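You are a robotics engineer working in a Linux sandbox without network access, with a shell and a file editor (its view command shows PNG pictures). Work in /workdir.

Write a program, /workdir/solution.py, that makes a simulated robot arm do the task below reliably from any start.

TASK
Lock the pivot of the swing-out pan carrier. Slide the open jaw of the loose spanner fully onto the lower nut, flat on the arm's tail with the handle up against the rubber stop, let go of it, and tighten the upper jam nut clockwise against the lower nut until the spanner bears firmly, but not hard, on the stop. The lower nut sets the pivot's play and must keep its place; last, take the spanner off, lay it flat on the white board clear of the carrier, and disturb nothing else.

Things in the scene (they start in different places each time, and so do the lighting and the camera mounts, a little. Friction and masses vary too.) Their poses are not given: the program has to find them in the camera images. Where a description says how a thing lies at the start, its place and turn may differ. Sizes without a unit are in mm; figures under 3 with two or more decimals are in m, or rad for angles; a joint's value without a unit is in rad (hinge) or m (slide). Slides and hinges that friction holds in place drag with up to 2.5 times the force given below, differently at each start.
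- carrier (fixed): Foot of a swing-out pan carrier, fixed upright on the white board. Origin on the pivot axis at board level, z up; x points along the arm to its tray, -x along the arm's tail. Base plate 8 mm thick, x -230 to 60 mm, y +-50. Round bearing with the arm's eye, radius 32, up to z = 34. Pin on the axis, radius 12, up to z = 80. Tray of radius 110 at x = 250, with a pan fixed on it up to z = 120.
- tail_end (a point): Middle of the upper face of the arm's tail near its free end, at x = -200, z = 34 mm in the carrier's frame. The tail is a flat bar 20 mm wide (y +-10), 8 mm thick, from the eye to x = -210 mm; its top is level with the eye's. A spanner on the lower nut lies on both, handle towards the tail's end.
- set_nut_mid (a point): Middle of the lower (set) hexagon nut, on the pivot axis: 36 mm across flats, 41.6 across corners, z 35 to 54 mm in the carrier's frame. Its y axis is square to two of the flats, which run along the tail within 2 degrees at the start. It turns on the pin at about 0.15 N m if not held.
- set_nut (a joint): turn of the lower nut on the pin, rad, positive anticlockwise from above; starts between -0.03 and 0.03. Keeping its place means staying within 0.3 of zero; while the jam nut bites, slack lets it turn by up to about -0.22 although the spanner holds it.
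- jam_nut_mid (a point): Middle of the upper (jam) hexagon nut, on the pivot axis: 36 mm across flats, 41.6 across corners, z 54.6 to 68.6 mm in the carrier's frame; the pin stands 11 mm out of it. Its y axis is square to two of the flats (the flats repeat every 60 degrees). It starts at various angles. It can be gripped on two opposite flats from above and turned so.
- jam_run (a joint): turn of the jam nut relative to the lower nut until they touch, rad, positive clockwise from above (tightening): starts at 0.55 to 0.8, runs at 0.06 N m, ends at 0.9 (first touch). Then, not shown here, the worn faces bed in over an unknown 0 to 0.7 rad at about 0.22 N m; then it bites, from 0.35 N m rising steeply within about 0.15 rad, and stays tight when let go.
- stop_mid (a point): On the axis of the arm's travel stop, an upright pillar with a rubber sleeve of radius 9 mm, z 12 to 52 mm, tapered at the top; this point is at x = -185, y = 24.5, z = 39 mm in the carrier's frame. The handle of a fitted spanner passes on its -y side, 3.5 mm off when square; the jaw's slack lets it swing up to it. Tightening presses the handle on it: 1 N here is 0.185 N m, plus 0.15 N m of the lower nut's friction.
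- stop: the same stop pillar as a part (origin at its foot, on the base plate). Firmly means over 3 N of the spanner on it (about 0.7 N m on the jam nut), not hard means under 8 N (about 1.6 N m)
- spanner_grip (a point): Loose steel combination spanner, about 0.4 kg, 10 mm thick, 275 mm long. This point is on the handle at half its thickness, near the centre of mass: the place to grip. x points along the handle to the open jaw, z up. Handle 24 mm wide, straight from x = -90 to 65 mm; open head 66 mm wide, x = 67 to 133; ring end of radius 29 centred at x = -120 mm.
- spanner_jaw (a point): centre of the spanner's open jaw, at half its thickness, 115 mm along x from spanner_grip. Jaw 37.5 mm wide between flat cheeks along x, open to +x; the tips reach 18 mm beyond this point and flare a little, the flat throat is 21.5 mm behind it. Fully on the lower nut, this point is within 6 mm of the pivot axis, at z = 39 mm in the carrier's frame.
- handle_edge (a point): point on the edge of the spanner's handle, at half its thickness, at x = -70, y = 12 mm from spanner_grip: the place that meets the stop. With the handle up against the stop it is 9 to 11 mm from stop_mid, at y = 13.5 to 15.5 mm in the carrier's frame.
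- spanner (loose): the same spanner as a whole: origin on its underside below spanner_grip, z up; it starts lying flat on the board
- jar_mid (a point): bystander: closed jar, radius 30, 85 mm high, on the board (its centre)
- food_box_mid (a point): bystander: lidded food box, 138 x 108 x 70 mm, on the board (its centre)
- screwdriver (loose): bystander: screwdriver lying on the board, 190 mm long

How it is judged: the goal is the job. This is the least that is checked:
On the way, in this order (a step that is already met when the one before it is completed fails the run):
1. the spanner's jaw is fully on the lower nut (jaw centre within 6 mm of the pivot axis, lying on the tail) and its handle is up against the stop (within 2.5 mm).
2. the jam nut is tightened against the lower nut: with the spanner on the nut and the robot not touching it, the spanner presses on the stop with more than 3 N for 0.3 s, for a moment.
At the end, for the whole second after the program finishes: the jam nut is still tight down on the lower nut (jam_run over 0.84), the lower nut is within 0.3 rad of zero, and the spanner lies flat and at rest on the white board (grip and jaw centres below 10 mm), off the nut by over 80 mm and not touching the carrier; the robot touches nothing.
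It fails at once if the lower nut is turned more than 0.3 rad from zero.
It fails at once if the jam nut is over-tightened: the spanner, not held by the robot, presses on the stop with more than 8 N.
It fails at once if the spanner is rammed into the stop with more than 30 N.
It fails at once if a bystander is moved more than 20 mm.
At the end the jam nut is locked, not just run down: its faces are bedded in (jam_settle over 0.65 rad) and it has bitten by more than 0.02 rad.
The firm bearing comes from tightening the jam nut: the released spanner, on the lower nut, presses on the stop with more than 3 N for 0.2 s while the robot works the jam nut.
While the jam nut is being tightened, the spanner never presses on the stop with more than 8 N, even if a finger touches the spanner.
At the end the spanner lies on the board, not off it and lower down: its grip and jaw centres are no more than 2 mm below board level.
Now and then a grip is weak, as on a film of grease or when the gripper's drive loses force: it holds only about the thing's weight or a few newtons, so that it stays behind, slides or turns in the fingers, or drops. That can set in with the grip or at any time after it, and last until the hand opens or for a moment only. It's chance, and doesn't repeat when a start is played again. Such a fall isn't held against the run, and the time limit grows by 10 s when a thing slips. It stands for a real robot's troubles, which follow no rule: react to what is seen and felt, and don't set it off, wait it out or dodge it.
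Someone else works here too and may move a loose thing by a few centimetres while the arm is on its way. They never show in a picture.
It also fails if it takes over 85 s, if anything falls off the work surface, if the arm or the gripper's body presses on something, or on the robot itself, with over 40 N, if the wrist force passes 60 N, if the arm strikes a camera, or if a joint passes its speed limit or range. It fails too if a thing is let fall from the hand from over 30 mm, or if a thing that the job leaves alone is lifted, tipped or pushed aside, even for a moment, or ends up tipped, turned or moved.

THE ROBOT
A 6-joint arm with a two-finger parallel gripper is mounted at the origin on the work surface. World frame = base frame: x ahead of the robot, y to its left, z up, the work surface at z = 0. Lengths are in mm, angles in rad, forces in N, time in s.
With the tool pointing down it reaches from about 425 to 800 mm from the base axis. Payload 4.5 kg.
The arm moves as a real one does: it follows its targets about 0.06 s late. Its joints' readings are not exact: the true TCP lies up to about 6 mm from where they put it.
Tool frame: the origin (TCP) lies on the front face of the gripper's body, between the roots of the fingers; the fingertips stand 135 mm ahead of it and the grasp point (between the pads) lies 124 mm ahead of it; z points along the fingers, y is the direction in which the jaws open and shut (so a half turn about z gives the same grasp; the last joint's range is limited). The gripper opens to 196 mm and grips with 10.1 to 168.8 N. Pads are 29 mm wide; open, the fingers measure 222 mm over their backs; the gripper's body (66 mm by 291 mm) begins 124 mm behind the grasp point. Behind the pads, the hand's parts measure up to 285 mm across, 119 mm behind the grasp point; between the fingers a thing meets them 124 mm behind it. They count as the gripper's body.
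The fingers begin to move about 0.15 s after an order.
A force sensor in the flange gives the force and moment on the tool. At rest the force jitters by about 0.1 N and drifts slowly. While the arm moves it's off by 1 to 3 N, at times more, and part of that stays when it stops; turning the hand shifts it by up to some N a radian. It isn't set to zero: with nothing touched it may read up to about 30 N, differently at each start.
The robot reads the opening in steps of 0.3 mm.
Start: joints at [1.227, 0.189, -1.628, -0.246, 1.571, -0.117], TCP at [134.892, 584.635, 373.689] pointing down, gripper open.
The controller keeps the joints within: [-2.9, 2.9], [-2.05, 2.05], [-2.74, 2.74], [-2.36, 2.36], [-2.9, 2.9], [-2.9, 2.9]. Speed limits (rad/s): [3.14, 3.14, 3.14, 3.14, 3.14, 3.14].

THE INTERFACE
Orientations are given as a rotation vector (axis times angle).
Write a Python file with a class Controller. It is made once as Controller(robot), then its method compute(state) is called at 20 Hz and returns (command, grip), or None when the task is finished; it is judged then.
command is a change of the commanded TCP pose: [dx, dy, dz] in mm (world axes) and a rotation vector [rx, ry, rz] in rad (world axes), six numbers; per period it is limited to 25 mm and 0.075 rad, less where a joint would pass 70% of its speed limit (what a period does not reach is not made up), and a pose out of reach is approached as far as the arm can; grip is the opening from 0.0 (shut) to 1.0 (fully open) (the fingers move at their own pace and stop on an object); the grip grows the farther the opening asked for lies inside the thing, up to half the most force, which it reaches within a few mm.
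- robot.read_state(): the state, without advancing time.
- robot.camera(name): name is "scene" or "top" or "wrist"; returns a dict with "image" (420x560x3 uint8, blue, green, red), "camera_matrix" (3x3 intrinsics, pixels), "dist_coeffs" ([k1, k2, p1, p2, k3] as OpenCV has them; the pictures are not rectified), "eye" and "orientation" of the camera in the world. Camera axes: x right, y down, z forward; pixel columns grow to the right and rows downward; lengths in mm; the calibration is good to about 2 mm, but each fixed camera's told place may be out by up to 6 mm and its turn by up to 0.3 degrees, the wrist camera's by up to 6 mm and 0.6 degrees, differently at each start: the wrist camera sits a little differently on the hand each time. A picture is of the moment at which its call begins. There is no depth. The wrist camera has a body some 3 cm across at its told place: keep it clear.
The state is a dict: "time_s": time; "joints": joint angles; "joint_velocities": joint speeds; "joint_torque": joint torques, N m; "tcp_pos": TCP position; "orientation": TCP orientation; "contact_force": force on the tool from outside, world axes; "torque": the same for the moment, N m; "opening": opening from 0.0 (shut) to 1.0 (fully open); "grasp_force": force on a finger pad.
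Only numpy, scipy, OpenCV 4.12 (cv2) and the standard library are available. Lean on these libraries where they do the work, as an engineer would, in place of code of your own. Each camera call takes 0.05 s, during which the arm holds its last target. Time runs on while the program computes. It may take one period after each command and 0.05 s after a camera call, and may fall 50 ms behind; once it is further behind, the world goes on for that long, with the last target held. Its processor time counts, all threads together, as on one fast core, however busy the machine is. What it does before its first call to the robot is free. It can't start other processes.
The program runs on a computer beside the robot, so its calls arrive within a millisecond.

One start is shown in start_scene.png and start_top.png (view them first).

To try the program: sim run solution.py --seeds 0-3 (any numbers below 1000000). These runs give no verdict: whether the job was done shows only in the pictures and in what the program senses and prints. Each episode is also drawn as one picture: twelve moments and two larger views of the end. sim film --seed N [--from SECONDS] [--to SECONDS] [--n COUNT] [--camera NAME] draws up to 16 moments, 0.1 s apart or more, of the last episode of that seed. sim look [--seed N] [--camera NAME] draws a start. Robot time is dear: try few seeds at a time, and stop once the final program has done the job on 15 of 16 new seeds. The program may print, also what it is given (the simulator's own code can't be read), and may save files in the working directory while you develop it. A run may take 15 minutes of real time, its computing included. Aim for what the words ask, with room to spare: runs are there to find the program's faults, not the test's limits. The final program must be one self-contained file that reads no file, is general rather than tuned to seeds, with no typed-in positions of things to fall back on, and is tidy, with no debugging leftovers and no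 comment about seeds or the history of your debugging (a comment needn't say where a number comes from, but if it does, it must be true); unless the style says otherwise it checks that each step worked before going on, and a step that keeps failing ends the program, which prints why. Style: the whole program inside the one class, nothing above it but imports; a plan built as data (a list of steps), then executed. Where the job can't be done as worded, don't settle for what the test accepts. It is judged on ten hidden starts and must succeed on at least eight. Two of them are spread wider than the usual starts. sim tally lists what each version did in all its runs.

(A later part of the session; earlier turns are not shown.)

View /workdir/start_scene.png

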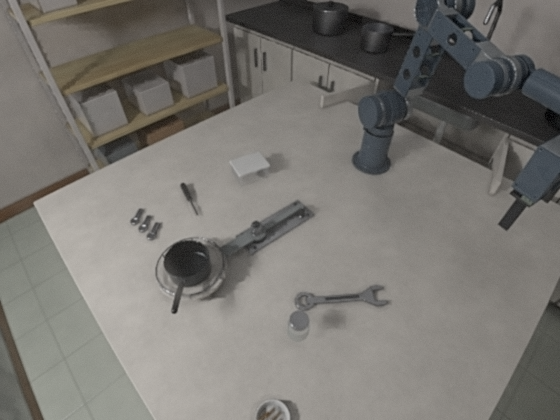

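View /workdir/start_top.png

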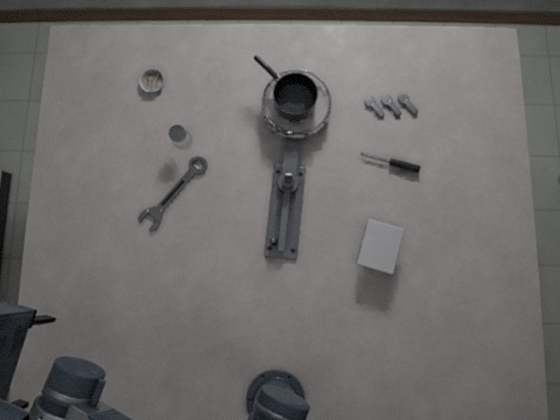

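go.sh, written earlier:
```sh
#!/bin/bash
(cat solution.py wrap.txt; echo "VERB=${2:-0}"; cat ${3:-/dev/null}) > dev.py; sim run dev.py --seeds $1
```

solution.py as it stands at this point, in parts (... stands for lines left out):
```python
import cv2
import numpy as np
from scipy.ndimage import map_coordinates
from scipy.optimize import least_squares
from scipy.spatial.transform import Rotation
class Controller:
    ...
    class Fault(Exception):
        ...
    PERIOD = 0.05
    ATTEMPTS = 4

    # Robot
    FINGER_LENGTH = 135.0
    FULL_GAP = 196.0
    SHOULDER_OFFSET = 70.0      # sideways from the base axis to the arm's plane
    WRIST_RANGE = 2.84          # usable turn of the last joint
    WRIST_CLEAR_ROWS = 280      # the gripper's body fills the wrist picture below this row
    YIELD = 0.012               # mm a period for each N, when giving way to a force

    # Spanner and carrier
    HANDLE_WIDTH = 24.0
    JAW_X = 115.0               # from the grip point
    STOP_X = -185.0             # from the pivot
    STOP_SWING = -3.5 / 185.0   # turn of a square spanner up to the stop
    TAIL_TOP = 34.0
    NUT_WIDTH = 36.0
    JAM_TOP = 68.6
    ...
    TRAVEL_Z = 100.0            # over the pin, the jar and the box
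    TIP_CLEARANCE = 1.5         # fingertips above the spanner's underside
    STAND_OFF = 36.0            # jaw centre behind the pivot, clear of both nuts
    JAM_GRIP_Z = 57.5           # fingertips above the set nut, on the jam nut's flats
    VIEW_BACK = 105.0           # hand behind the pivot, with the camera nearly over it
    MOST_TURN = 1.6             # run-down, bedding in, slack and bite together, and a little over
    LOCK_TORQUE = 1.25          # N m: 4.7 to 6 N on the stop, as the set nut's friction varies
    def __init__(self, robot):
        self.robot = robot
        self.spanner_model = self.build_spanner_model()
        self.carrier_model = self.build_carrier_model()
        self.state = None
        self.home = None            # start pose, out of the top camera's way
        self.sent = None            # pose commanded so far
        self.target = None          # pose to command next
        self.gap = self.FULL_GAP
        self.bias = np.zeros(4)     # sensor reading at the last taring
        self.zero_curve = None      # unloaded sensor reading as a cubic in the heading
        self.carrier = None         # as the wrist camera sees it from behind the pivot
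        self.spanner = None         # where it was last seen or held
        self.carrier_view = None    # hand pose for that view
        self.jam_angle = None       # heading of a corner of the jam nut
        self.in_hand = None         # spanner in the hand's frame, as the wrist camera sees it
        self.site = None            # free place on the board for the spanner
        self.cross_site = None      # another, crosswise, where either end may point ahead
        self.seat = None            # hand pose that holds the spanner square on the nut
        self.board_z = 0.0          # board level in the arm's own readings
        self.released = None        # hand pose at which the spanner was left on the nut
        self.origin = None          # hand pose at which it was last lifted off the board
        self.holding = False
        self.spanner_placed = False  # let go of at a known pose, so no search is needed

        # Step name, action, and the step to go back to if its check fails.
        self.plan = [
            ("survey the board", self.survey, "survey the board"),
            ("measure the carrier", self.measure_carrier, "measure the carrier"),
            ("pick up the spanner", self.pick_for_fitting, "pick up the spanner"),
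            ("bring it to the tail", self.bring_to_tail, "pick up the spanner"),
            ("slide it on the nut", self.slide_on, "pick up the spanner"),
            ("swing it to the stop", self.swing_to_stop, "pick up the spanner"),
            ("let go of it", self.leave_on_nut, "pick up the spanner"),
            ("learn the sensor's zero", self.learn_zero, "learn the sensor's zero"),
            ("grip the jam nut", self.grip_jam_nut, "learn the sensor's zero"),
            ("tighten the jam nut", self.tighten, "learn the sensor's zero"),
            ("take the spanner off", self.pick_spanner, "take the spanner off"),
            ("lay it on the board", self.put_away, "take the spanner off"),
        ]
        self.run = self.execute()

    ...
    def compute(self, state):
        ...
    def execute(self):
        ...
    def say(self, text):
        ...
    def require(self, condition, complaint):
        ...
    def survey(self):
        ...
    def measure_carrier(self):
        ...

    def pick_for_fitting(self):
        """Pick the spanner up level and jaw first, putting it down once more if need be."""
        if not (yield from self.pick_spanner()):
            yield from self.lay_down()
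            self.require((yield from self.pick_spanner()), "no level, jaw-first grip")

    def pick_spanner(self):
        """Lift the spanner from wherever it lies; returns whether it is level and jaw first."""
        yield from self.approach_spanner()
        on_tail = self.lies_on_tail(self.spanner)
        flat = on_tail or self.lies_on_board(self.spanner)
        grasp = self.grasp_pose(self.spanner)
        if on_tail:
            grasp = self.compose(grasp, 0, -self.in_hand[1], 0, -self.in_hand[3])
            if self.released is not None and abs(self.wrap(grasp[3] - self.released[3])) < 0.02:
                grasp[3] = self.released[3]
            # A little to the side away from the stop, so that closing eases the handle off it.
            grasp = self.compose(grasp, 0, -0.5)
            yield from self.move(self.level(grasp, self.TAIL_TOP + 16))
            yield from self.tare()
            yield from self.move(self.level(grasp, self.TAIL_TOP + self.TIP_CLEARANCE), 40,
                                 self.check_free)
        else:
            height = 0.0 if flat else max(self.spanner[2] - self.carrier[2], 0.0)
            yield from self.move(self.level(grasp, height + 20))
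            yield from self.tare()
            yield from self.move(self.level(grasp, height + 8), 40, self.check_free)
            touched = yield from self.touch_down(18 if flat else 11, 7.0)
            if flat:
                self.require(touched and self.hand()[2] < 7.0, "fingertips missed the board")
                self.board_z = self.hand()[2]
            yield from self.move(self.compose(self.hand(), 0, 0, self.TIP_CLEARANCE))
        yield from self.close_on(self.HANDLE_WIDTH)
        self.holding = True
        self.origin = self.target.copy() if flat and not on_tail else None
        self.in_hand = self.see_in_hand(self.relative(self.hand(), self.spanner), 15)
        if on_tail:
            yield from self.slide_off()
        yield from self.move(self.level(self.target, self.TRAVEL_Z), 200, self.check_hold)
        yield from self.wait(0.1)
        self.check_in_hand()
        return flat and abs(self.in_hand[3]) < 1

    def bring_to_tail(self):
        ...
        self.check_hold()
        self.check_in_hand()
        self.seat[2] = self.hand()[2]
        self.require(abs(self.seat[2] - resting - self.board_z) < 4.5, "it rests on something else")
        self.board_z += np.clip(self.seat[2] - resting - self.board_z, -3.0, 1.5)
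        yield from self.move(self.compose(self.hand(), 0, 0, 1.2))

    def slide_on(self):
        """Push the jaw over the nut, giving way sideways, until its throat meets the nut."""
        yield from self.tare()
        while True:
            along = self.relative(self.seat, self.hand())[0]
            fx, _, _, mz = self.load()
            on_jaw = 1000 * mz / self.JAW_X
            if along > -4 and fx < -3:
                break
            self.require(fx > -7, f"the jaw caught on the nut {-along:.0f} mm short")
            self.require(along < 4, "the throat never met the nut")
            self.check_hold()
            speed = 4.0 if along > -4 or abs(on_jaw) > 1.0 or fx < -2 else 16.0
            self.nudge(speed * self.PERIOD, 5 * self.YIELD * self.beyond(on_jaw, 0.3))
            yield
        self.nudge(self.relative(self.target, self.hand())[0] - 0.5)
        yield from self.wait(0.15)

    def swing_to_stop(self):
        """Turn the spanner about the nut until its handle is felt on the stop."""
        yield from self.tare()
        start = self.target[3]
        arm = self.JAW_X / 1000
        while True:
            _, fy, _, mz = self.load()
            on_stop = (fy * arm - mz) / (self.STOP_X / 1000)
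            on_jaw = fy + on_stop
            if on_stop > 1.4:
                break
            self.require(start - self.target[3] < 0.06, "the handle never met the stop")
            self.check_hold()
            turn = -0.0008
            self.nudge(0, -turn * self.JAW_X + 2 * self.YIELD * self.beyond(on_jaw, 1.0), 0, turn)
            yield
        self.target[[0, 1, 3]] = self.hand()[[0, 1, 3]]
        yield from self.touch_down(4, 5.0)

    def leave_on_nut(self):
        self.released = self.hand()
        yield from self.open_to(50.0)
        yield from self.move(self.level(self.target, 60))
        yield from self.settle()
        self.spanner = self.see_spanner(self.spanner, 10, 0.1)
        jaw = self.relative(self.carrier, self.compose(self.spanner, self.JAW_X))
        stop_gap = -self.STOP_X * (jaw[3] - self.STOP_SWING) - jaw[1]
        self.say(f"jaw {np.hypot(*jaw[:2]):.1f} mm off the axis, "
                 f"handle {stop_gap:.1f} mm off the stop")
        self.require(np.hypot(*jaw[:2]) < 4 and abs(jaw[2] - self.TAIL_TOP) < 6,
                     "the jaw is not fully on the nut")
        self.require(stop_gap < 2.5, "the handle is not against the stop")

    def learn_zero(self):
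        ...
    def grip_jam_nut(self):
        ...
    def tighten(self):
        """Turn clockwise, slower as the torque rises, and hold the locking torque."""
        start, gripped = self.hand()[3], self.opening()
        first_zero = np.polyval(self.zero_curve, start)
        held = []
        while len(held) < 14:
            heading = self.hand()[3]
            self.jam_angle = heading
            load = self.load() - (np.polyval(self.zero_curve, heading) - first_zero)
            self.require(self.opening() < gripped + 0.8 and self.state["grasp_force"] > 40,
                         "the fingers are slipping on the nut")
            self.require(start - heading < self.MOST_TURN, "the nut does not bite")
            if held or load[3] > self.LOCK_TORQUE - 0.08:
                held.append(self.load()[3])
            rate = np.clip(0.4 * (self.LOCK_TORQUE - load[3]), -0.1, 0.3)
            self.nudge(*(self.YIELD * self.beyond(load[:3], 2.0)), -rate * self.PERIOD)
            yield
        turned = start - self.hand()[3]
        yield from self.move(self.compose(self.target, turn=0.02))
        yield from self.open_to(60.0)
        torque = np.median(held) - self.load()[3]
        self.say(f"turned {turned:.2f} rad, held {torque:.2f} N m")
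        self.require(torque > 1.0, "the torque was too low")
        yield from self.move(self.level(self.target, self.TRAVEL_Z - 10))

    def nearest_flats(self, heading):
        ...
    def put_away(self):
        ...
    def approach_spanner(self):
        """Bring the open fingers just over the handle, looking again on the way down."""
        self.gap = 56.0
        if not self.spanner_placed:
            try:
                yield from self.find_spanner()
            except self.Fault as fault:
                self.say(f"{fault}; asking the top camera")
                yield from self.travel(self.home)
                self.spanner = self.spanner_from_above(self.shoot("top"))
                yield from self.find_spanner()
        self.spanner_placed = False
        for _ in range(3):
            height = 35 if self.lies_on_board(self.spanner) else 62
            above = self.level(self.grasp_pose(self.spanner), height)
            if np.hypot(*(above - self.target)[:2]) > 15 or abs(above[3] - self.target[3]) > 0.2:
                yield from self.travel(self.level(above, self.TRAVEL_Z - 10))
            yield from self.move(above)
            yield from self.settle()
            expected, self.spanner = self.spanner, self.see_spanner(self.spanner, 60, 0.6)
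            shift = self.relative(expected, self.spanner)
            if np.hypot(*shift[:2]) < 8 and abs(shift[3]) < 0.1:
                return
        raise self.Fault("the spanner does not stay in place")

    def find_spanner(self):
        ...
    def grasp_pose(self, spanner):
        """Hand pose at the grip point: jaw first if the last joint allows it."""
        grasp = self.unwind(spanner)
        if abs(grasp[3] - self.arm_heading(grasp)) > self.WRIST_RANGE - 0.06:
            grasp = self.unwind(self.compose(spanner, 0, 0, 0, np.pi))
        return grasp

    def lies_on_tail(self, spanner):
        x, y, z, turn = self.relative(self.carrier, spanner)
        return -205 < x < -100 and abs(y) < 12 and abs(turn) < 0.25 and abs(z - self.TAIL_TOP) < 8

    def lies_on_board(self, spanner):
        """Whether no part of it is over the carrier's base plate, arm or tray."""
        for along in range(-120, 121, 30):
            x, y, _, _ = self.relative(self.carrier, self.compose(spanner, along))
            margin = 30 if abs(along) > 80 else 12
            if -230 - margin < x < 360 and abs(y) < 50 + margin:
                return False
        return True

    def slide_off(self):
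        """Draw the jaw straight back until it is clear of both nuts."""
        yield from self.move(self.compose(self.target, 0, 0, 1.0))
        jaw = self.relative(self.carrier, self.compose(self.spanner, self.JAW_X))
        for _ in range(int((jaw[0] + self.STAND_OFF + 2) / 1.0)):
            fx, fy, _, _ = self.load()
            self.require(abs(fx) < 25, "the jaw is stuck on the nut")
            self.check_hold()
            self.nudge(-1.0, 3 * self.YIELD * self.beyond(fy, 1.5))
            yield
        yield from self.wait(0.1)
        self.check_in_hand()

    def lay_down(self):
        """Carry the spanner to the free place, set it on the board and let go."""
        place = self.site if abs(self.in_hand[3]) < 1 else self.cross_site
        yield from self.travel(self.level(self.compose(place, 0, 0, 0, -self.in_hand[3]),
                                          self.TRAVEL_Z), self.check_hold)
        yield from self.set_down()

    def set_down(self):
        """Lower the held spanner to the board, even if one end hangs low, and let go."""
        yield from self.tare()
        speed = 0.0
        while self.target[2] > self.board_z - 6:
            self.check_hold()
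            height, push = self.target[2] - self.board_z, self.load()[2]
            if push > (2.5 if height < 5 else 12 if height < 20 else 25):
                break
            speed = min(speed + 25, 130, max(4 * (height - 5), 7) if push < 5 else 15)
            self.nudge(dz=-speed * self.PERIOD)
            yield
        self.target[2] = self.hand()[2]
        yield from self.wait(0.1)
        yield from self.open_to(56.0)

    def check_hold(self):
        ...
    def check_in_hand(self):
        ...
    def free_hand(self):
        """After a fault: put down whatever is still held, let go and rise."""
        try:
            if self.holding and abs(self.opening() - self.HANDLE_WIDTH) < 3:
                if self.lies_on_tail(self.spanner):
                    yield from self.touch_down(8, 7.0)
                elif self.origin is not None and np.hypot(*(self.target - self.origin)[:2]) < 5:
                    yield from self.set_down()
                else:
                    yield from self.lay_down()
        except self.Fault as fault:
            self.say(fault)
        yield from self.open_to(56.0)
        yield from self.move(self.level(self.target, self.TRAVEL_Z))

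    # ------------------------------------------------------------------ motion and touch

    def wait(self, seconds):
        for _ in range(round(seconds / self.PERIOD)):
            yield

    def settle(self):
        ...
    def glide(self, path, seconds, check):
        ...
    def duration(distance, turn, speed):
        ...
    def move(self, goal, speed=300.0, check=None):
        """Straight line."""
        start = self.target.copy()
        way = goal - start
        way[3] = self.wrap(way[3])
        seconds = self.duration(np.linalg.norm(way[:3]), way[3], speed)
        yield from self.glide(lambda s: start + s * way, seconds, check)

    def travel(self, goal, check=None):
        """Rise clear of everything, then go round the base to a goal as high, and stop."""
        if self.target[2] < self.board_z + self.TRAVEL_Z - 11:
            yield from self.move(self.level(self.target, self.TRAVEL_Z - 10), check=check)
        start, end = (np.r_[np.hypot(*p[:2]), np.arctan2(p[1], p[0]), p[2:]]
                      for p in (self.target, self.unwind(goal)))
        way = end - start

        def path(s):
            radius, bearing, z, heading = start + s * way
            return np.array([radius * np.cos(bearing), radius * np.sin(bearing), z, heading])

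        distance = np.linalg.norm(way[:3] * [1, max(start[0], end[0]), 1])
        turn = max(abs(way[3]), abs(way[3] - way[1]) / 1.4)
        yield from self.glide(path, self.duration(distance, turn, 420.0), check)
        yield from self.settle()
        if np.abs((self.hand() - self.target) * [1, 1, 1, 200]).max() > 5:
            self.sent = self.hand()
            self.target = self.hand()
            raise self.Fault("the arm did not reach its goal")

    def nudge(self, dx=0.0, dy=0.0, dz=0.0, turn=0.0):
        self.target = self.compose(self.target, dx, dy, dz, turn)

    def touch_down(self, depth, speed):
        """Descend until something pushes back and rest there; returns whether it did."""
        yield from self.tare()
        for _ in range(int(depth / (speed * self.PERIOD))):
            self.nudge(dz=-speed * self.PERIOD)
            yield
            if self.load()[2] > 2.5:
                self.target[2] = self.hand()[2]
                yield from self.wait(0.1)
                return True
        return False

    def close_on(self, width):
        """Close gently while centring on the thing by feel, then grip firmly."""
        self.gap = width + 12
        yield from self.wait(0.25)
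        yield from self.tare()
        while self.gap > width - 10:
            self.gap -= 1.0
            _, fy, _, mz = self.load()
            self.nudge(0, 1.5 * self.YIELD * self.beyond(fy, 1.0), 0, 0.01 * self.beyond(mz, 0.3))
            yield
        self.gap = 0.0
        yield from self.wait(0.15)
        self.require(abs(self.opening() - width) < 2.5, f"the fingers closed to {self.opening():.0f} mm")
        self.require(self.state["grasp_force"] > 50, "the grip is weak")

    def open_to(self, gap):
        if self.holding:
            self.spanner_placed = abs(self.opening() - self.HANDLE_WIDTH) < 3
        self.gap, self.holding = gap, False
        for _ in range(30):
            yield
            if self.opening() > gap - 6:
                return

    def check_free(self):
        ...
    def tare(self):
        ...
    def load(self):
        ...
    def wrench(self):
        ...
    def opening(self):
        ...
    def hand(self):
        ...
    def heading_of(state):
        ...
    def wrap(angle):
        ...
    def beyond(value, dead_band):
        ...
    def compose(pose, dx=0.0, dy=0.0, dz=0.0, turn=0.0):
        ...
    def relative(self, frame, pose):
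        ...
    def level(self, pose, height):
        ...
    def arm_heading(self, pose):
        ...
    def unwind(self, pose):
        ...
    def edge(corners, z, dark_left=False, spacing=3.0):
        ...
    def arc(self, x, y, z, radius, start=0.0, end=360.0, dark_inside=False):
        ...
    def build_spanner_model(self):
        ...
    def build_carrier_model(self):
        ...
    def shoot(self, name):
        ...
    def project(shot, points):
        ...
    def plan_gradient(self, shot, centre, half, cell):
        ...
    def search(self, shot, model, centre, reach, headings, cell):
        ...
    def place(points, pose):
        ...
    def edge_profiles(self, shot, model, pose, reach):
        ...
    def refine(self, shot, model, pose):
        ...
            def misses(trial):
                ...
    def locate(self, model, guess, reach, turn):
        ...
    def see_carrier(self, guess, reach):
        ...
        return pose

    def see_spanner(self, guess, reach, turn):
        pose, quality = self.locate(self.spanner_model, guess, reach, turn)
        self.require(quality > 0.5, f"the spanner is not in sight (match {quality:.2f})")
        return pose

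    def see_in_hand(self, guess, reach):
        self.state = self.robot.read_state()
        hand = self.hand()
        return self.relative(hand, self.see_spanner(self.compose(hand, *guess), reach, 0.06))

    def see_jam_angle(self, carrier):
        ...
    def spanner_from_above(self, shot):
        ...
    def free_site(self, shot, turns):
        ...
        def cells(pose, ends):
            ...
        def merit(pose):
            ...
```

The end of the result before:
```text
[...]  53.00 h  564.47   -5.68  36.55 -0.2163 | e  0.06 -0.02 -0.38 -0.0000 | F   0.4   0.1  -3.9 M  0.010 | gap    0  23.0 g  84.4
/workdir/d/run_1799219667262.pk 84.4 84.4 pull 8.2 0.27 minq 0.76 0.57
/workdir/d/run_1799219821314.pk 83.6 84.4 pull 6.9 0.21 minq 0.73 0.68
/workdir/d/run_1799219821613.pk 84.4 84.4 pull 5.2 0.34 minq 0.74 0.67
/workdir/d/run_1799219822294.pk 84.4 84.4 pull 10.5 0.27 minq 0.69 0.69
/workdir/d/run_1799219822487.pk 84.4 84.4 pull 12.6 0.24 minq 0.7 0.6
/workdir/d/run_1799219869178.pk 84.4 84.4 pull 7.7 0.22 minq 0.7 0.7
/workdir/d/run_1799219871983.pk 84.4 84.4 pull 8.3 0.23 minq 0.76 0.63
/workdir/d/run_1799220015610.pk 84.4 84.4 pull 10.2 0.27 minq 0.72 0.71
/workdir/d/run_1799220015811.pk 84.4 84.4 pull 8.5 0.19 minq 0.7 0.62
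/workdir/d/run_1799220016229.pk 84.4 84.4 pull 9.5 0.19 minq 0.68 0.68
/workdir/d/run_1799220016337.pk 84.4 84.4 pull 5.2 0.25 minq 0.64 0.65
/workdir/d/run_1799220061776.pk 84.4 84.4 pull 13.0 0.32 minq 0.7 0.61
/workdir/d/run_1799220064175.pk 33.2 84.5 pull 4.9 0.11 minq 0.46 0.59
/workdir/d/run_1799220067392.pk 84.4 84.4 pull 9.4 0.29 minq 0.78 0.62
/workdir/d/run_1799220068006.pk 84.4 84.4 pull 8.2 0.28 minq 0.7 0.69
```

```bash
cd /workdir; python3 - <<'E'
s=open('solution.py').read()
def rep(a,b):
    global s
    assert s.count(a)==1,a
    s=s.replace(a,b)
a=s.index('    def pick_spanner'); b=s.index('    def slide_on')
s=s[:a]+'''    def pick_spanner(self):
        """Lift the spanner from wherever it lies; returns whether it is level and jaw first."""
        grasp = yield from self.approach_spanner()
        on_tail, on_board = self.lies_on_tail(self.spanner), self.lies_on_board(self.spanner)
        if on_tail:
            yield from self.straddle_on_tail(grasp)
        else:
            yield from self.straddle_by_touch(grasp, on_board)
        yield from self.close_on(self.HANDLE_WIDTH)
        self.holding = True
        self.in_hand = self.see_in_hand(self.relative(self.hand(), self.spanner))
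        if on_tail:
            yield from self.slide_off()
        self.origin = self.target.copy()
        yield from self.move(self.level(self.target, self.TRAVEL_Z), 200, self.check_firm)
        yield from self.wait(0.1)
        self.check_in_hand()
        return (on_tail or on_board) and abs(self.in_hand[3]) < 1

    def bring_to_tail(self):
        """Lower the spanner on the tail behind the nut, and feel the tail's height."""
        yield from self.travel(self.level(self.stand_off(), self.TRAVEL_Z), self.check_hold)
        self.check_in_hand()
        resting = self.TAIL_TOP + self.TIP_CLEARANCE
        yield from self.move(self.level(self.stand_off(), resting + 5), 120, self.check_hold)
        self.require((yield from self.touch_down(11)), "the tail is not under the spanner")
        self.check_in_hand()
        error = self.hand()[2] - resting - self.board_z
        self.require(abs(error) < 4.5, "it does not rest flat on the tail")
        self.board_z += min(error, 1.5)
        yield from self.move(self.compose(self.hand(), dz=1.2))

'''+s[b:]
rep('''        yield from self.tare()
        while True:
            along = self.relative(self.seat, self.hand())[0]''','''        yield from self.tare()
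        while True:
            along = self.relative(self.seat(), self.hand())[0]''')
rep('''        self.seat = None            # hand pose that holds the spanner square on the nut
''','')
rep("lifted off the board","lifted")
rep("yield from self.touch_down(4, 5.0)","yield from self.touch_down(4)")
rep('''            if np.hypot(*shift[:2]) < 8 and abs(shift[3]) < 0.1:
                return
''','''            if np.hypot(*shift[:2]) < 8 and abs(shift[3]) < 0.08:
                return np.r_[self.spanner[:3], self.target[3] + shift[3]]
''')
rep('''"""Bring the open fingers just over the handle, looking again on the way down."""''','''"""Bring the open fingers over the handle, looking again there; returns the grasp."""''')
rep("self.WRIST_RANGE - 0.06","self.WRIST_RANGE")
rep("WRIST_RANGE = 2.84          # usable turn of the last joint","WRIST_RANGE = 2.78          # turn of the last joint, leaving room for corrections")
rep('''    def lies_on_tail(self''','''    def straddle_on_tail(self, grasp):
        """Lower the fingers beside the handle, a little to the side away from the stop."""
        grasp = self.compose(grasp, 0, -self.in_hand[1] - 0.5, 0, -self.wrap(2 * self.in_hand[3]) / 2)
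        if self.released is not None and abs(grasp[3] - self.released[3]) < 0.02:
            grasp[3] = self.released[3]
        yield from self.move(self.level(grasp, self.TAIL_TOP + 16))
        yield from self.tare()
        yield from self.move(self.level(grasp, self.TAIL_TOP + self.TIP_CLEARANCE), 40,
                             self.check_free)

    def straddle_by_touch(self, grasp, on_board):
        """Lower the fingers beside the handle until they feel what it lies on."""
        height = 0.0 if on_board else max(self.spanner[2] - self.carrier[2], 0.0)
        yield from self.move(self.level(grasp, height + 20))
        yield from self.tare()
        yield from self.move(self.level(grasp, height + 8), 40, self.check_free)
        touched = yield from self.touch_down(17 if on_board else 12)
        if on_board:
            self.require(touched and self.hand()[2] < 7.0, "the fingertips missed the board")
            self.board_z = self.hand()[2]
        yield from self.move(self.compose(self.hand(), dz=self.TIP_CLEARANCE))

    def seat(self):
        """Hand pose that puts the held spanner's jaw square on the nut."""
        jaw = self.compose(self.in_hand, self.JAW_X)
        return self.compose(self.carrier, *self.relative(jaw, np.zeros(4)))

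    def stand_off(self):
        return self.compose(self.seat(), -self.STAND_OFF)

    def jaw_offset(self):
        """The spanner's jaw in the carrier's frame."""
        return self.relative(self.carrier, self.compose(self.spanner, self.JAW_X))

    def lies_on_tail(self''')
rep('''        jaw = self.relative(self.carrier, self.compose(self.spanner, self.JAW_X))
        stop_gap''','''        jaw = self.jaw_offset()
        stop_gap''')
a=s.index('    def slide_off'); b=s.index('    def lay_down')
s=s[:a]+'''    def slide_off(self):
        """Draw the jaw straight back until it is seen to be clear of both nuts."""
        yield from self.move(self.compose(self.target, dz=1.0))
        while self.jaw_offset()[0] > 3 - self.STAND_OFF:
            while self.jaw_offset()[0] > 1 - self.STAND_OFF:
                fx, fy, _, _ = self.load()
                self.require(abs(fx) < 30, "the jaw is stuck on the nut")
                self.check_firm()
                self.nudge(-1.0, 3 * self.YIELD * self.beyond(fy, 1.5))
                yield
            yield from self.wait(0.1)
            self.check_in_hand()

'''+s[b:]
a=s.index('    def set_down'); b=s.index('    # ------------------------------------------------------------------ motion')
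s=s[:a]+'''    def set_down(self, resting):
        """Lower the hand to its resting height, even if one end hangs low, and let go."""
        yield from self.tare()
        speed = 0.0
        while self.target[2] > resting - 7:
            self.check_hold()
            height, push = self.target[2] - resting, self.load()[2]
            if push > (self.TOUCH if height < 4 else 12 if height < 18 else 25):
                break
            speed = min(speed + 25, 130, max(4 * (height - 4), 7) if push < 6 else 15)
            self.nudge(dz=-speed * self.PERIOD)
            yield
        self.target[2] = self.hand()[2]
        yield from self.wait(0.1)
        self.check_hold()
        yield from self.open_to(56.0)

    def has_handle(self):
        return abs(self.opening() - self.HANDLE_WIDTH) < 3

    def check_hold(self):
        self.require(self.has_handle(), "the spanner left the fingers")
        self.spanner = self.compose(self.hand(), *self.in_hand)

    def check_firm(self):
        self.check_hold()
        self.require(self.state["grasp_force"] > self.FIRM_GRIP, "the grip went weak")

    def check_in_hand(self):
        """Look at the held spanner; a little sliding along the pads is allowed for."""
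        seen = self.see_in_hand(self.in_hand)
        dx, dy, dz, _ = self.relative(self.in_hand, seen)
        self.in_hand[0] = seen[0]
        self.check_hold()
        self.require(abs(dx) < 8 and abs(dy) < 2 and abs(dz) < 7,
                     "the spanner has shifted in the fingers")

    def free_hand(self):
        """After a fault: put down whatever is still held, let go and rise."""
        try:
            if self.holding and self.has_handle():
                if self.lies_on_tail(self.spanner):
                    yield from self.touch_down(8)
                elif self.origin is not None and np.hypot(*(self.target - self.origin)[:2]) < 5:
                    yield from self.set_down(self.origin[2])
                else:
                    yield from self.lay_down()
        except self.Fault as fault:
            self.say(fault)
        yield from self.open_to(56.0)
        yield from self.move(self.compose(self.target, dz=25))

'''+s[b:]
rep('''        yield from self.set_down()
''','''        yield from self.set_down(self.board_z + self.TIP_CLEARANCE)
''')
rep("self.spanner_placed = abs(self.opening() - self.HANDLE_WIDTH) < 3","self.spanner_placed = self.has_handle()")
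rep('''    def touch_down(self, depth, speed):''','''    def touch_down(self, depth, speed=6.0):''')
rep("if self.load()[2] > 2.5:","if self.load()[2] > self.TOUCH:")
rep('''    YIELD =''','''    FIRM_GRIP = 70.0            # N on a pad; a sound grip gives 84
    TOUCH = 3.5                 # N, clear of the sensor's error in slow motion
    YIELD =''')
rep('''self.state["grasp_force"] > 50, "the grip is weak"''','''self.state["grasp_force"] > self.FIRM_GRIP, "the grip is weak"''')
rep('''            self.require(self.opening() < gripped + 0.8 and self.state["grasp_force"] > 40,
''','''            self.require(self.opening() < gripped + 0.8
                         and self.state["grasp_force"] > self.FIRM_GRIP,
''')
rep("def see_in_hand(self, guess, reach):","def see_in_hand(self, guess):")
rep("self.compose(hand, *guess), reach, 0.06))","self.compose(hand, *guess), 24, 0.06))")
a=s.index('    def glide'); b=s.index('    def move(')
s=s[:a]+'''    def glide(self, path, distance, turn, speed, check):
        """Follow path(0..1), easing in and out, and call `check` every period."""
        seconds = max(distance / speed, abs(turn) / 1.4, np.sqrt(distance / 1000), self.PERIOD)
        ramp = max(distance / 1000, abs(turn) / 3.5) / seconds
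        speeds = np.convolve(np.ones(int(np.ceil(seconds / self.PERIOD))),
                             np.hanning(round(ramp / self.PERIOD) + 4)[1:-1])
        for share in np.cumsum(speeds) / speeds.sum():
            self.target = path(share)
            yield
            if check:
                check()

'''+s[b:]
rep('''        seconds = self.duration(np.linalg.norm(way[:3]), way[3], speed)
        yield from self.glide(lambda s: start + s * way, seconds, check)''','''        yield from self.glide(lambda s: start + s * way, np.linalg.norm(way[:3]), way[3], speed, check)''')
rep("self.glide(path, self.duration(distance, turn, 420.0), check)","self.glide(path, distance, turn, 420.0, check)")
rep("abs(way[3] - way[1]) / 1.4)","abs(way[3] - way[1]) / 1.4)")
open('solution.py','w').write(s)
E
cat > inj.txt <<'E'

import os
Logged = Controller
class Controller(Logged):
    """Development only: opens the fingers briefly at a chosen moment, to exercise the recovery."""
    def compute(s, st):
        out=super().compute(st)
        if out is None: return out
        done=[m for _,m in s.M if m.endswith('done')]
        if not hasattr(s,'case'):
            s.case=CASES[int(abs(st['contact_force'][0])*0)+0] if len(CASES)==1 else None; s.t0=None
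        if s.t0 is None and done and s.case(s,done[-1]):
            s.t0=st['time_s']; print('INJECT',round(s.t0,2),s.hand().round(1))
        if s.t0 is not None and st['time_s']<s.t0+DUR: return out[0],GAP/196
        return out
def rel(s): return s.relative(s.carrier,s.hand())
E
mk(){ (cat inj.txt; echo "CASES=[lambda s,d: $2]; DUR=$3; GAP=$4") > i_$1.txt; }
mk a "d.startswith('pick up') and abs(rel(s)[1])<3 and rel(s)[2]<95" 0.25 27
mk b "d.startswith('pick up') and abs(rel(s)[1])<90" 0.25 27
mk c "d.startswith('grip the jam') and s.load()[3]>0.7" 0.3 35.6
mk d "d.startswith('take the') and abs(rel(s)[1])>2" 0.25 27
./go.sh 13 1 i_a.txt; ./go.sh 14 1 i_b.txt;  ./go.sh 15 0 i_c.txt; ./go.sh 16 1 i_d.txt
```

```text
seed 13: ran (54.1 s, 1.65 s of it while the program computed)
  peaks (forces smoothed over 0.04 s; joint_speed as a share of its limit): {'wrist_N': 15.68, 'joint_speed': 0.57}; upsets: ['spanner was moved 32 mm at 3.3 s']
  printed:
      0.1 s  survey the board: done
           ca [676.81  32.93   3.57  -0.13] 0.79 rel [ 98.055  -3.781 -97.226  -0.007]
           ca [676.59  33.23   3.81  -0.13] 0.79 rel [104.919  -0.106 -56.3    -0.001]
           hex 13.3
      4.0 s  measure the carrier: done
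           sp [ 532.88 -242.77   -1.58    0.69] 0.93 rel [  -0.283  -15.726 -161.517    0.054]
    d/run_1799220327042.pk
           sp [ 532.35 -242.24    2.32    0.69] 0.83 rel [ -0.161   0.689 -33.074  -0.004]
           sp [ 534.86 -245.55    2.31    0.69] 0.83 rel [-0.225 -4.24   1.206 -0.002]
           sp [ 534.76 -245.67  101.53    0.69] 0.85 rel [-0.335 -4.4    1.796  0.002]
     13.2 s  pick up the spanner: done
           sp [526.63  52.76 102.04  -0.13] 0.84 rel [-0.511 -4.223  2.696 -0.003]
           sp [527.13  52.31  35.52  -0.13] 0.85 rel [-0.335 -4.269  0.321 -0.001]
     16.6 s  bring it to the tail: done
     20.2 s  slide it on the nut: done
     22.6 s  swing it to the stop: done
           sp [563.85  50.03  37.72  -0.14] 0.81 rel [ -0.085  -4.616 -22.834   0.004]
     23.4 s  jaw 1.1 mm off the axis, handle -0.1 mm off the stop
     23.4 s  let go of it: done
     26.3 s  learn the sensor's zero: done
           ca [681.34  34.75   1.78  -0.13] 0.57 rel [107.837  -3.89  -94.01   -1.283]
           hex 12.4
     29.7 s  grip the jam nut: done
     34.2 s  turned 0.78 rad, held 1.22 N m
     34.6 s  tighten the jam nut: done
           sp [563.67  50.48  33.55  -0.15] 0.69 rel [ -0.197   0.513 -28.615  -0.002]
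     38.9 s  take the spanner off: the grip is weak
           sp [564.04  50.11  32.26  -0.14] 0.77 rel [  30.518   -0.498 -127.915    0.003]
           sp [563.7   50.29  33.43  -0.15] 0.75 rel [ -0.301   0.142 -28.55   -0.002]
           sp [563.48  50.2   35.65  -0.14] 0.79 rel [-0.053 -4.256  0.261  0.006]
           sp [526.07  55.89  36.95  -0.15] 0.82 rel [ 0.037 -4.276  0.412  0.001]
           sp [526.09  55.86 102.69  -0.15] 0.86 rel [ 0.144 -4.297  2.476 -0.   ]
     48.0 s  take the spanner off: done
           sp [ 468.54 -176.37    9.41   -0.35] 0.91 rel [  0.708  -5.007 -90.865   0.002]
     52.8 s  lay it on the board: done
seed 13 drawn, picture: /workdir/pics/film_19_13.png
1 run
seed 14: stopped at 38.78 s: the program stopped with an error, or used up its computing time (38.78 s, 1.52 s of it while the program computed)
  peaks (forces smoothed over 0.04 s; joint_speed as a share of its limit): {'wrist_N': 14.6, 'joint_speed': 0.58}
  printed:
    Traceback (most recent call last):
      File "/workdir/dev.py", line 895, in compute
        done=[m for _,m in s.M if m.endswith('done')]
                                  ^^^^^^^^^^
    AttributeError: 'Fault' object has no attribute 'endswith'
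      0.1 s  survey the board: done
           ca [694.7  101.44  -2.08   0.23] 0.8 rel [ 103.016   -1.94  -102.818   -0.007]
           ca [694.61 101.31  -1.59   0.23] 0.73 rel [104.964  -0.617 -61.645  -0.002]
           hex 25.7
      4.2 s  measure the carrier: done
    d/run_1799220413097.pk
           sp [ 412.24 -403.65    2.14    2.1 ] 0.77 rel [  31.726    3.941 -158.328    3.138]
           sp [ 411.89 -404.15    0.51    2.11] 0.72 rel [  0.139  -0.701 -35.075  -3.137]
           sp [ 410.17 -405.69    6.28    2.11] 0.75 rel [ 0.452 -2.219  5.17  -3.139]
           sp [ 410.12 -404.87   97.48   -4.17] 0.84 rel [-0.127 -1.832 -2.178 -3.14 ]
     13.8 s  pick up the spanner: the spanner has shifted in the fingers
           sp [ 410.44 -404.96    0.07   -4.17] 0.81 rel [ -0.129   0.17  -34.818  -3.139]
           sp [ 408.97 -405.94    0.81    2.12] 0.7 rel [ 0.125 -1.886 -0.297 -3.138]
           sp [ 408.88 -405.63   97.48   -4.17] 0.84 rel [-0.038 -1.785 -2.173  3.141]
           sp [ 595.34 -158.88    1.39   -5.74] 0.88 rel [ -7.546  -3.597 -33.461  -0.007]
           sp [ 595.17 -158.96    1.67   -5.74] 0.86 rel [ -0.562  -0.283 -32.439  -0.   ]
           sp [ 596.13 -160.54    0.85    0.54] 0.81 rel [ 0.018 -1.846 -0.232 -0.002]
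           sp [ 595.96 -160.63   98.62    0.55] 0.83 rel [-0.135 -1.902 -1.156  0.004]
     37.5 s  pick up the spanner: done
    INJECT 38.23 [575.9 -13.   99.2   0.4]
           sp [573.74  57.53  95.49   0.3 ] 0.26 rel [ 22.801 -16.628  -4.459   0.062]
     38.7 s  bring it to the tail: the spanner is not in sight (match 0.26)
     38.8 s  the spanner left the fingers
seed 14 drawn, picture: /workdir/pics/film_20_14.png
1 run
seed 15: ran (61.7 s, 2.05 s of it while the program computed)
  peaks (forces smoothed over 0.04 s; joint_speed as a share of its limit): {'wrist_N': 25.1, 'joint_speed': 0.49}
  printed:
      0.1 s  survey the board: done
      4.5 s  measure the carrier: done
    d/run_1799220479995.pk
     13.6 s  pick up the spanner: done
     16.9 s  bring it to the tail: done
     20.3 s  slide it on the nut: done
     22.6 s  swing it to the stop: done
     23.4 s  jaw 0.9 mm off the axis, handle -0.4 mm off the stop
     23.4 s  let go of it: done
     26.4 s  learn the sensor's zero: done
     29.8 s  grip the jam nut: done
    INJECT 31.52 [669.8 -59.6  57.4   0.4]
     31.9 s  tighten the jam nut: the fingers are slipping on the nut
     35.4 s  learn the sensor's zero: done
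     38.8 s  grip the jam nut: done
     40.9 s  turned 0.13 rad, held 1.18 N m
     41.3 s  tighten the jam nut: done
     46.3 s  take the spanner off: the grip is weak
     55.6 s  take the spanner off: done
     60.3 s  lay it on the board: done
seed 15 drawn, picture: /workdir/pics/film_21_15.png
1 run
seed 16: ran (58.46 s, 1.81 s of it while the program computed)
  peaks (forces smoothed over 0.04 s; joint_speed as a share of its limit): {'wrist_N': 19.33, 'joint_speed': 0.63}; upsets: ['spanner was moved 20 mm at 5.4 s']
  printed:
      0.1 s  survey the board: done
           ca [701.91  94.15  -0.24  -0.07] 0.86 rel [ 101.933   10.081 -100.949    0.005]
           ca [702.25  94.31  -0.39  -0.08] 0.86 rel [105.452   0.213 -60.417  -0.001]
           hex 23.3
      4.2 s  measure the carrier: done
    d/run_1799220592664.pk
           sp [ 389.74 -226.6     0.06    1.25] 0.83 rel [  34.935  -25.088 -160.514   -0.016]
           sp [ 389.27 -226.37    2.25    1.25] 0.79 rel [  0.166   0.472 -33.117  -0.004]
           sp [ 389.11 -226.28    2.26    1.25] 0.86 rel [ 0.003  0.135  0.908 -0.003]
           sp [ 389.06 -225.95   99.88    1.25] 0.77 rel [0.234 0.112 0.047 0.003]
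     13.9 s  pick up the spanner: done
           sp [551.23 105.67  98.09  -0.07] 0.76 rel [-0.113  0.167 -1.84   0.001]
           sp [552.11 105.53  34.4   -0.07] 0.79 rel [ 0.141  0.019 -0.81   0.   ]
     17.8 s  bring it to the tail: done
     21.2 s  slide it on the nut: done
     23.8 s  swing it to the stop: done
           sp [588.15 105.67  35.03  -0.1 ] 0.82 rel [ -0.025  -0.321 -25.596   0.002]
     24.6 s  jaw 0.4 mm off the axis, handle -0.7 mm off the stop
     24.6 s  let go of it: done
     27.4 s  learn the sensor's zero: done
           ca [705.46  88.16   1.59  -0.07] 0.68 rel [ 99.262  -4.352 -94.249  -1.456]
           hex 23.3
     30.8 s  grip the jam nut: done
     35.8 s  turned 0.95 rad, held 1.20 N m
     36.2 s  tighten the jam nut: done
           sp [588.03 105.66  34.73  -0.1 ] 0.81 rel [ -0.055   0.053 -27.399  -0.   ]
           sp [588.11 105.57  34.21  -0.1 ] 0.77 rel [ 0.21   0.25  -1.178  0.003]
           sp [550.64 109.49  35.52  -0.1 ] 0.84 rel [ 0.478  0.016 -1.049  0.002]
           sp [550.42 109.51  98.57  -0.1 ] 0.79 rel [ 0.323  0.016 -1.703  0.001]
     43.3 s  take the spanner off: done
    INJECT 43.33 [550.1 109.5 100.3  -0.1]
     43.8 s  lay it on the board: the spanner left the fingers
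           sp [529.52  12.83   3.03  -0.12] 0.8 rel [  11.554  -50.568 -157.597   -0.012]
           sp [530.03  12.95   4.84  -0.12] 0.85 rel [  0.53    0.241 -30.191  -0.001]
           sp [529.97  12.85   2.48  -0.12] 0.88 rel [-0.003 -0.241  1.294 -0.001]
           sp [530.02  12.85 101.46  -0.12] 0.89 rel [ 0.177 -0.236  1.686  0.002]
     52.7 s  take the spanner off: done
           sp [532.51 -80.99  -0.99  -0.15] 0.92 rel [  -1.266   -0.578 -100.821   -0.001]
     57.1 s  lay it on the board: done
seed 16 drawn, picture: /workdir/pics/film_22_16.png
1 run
```

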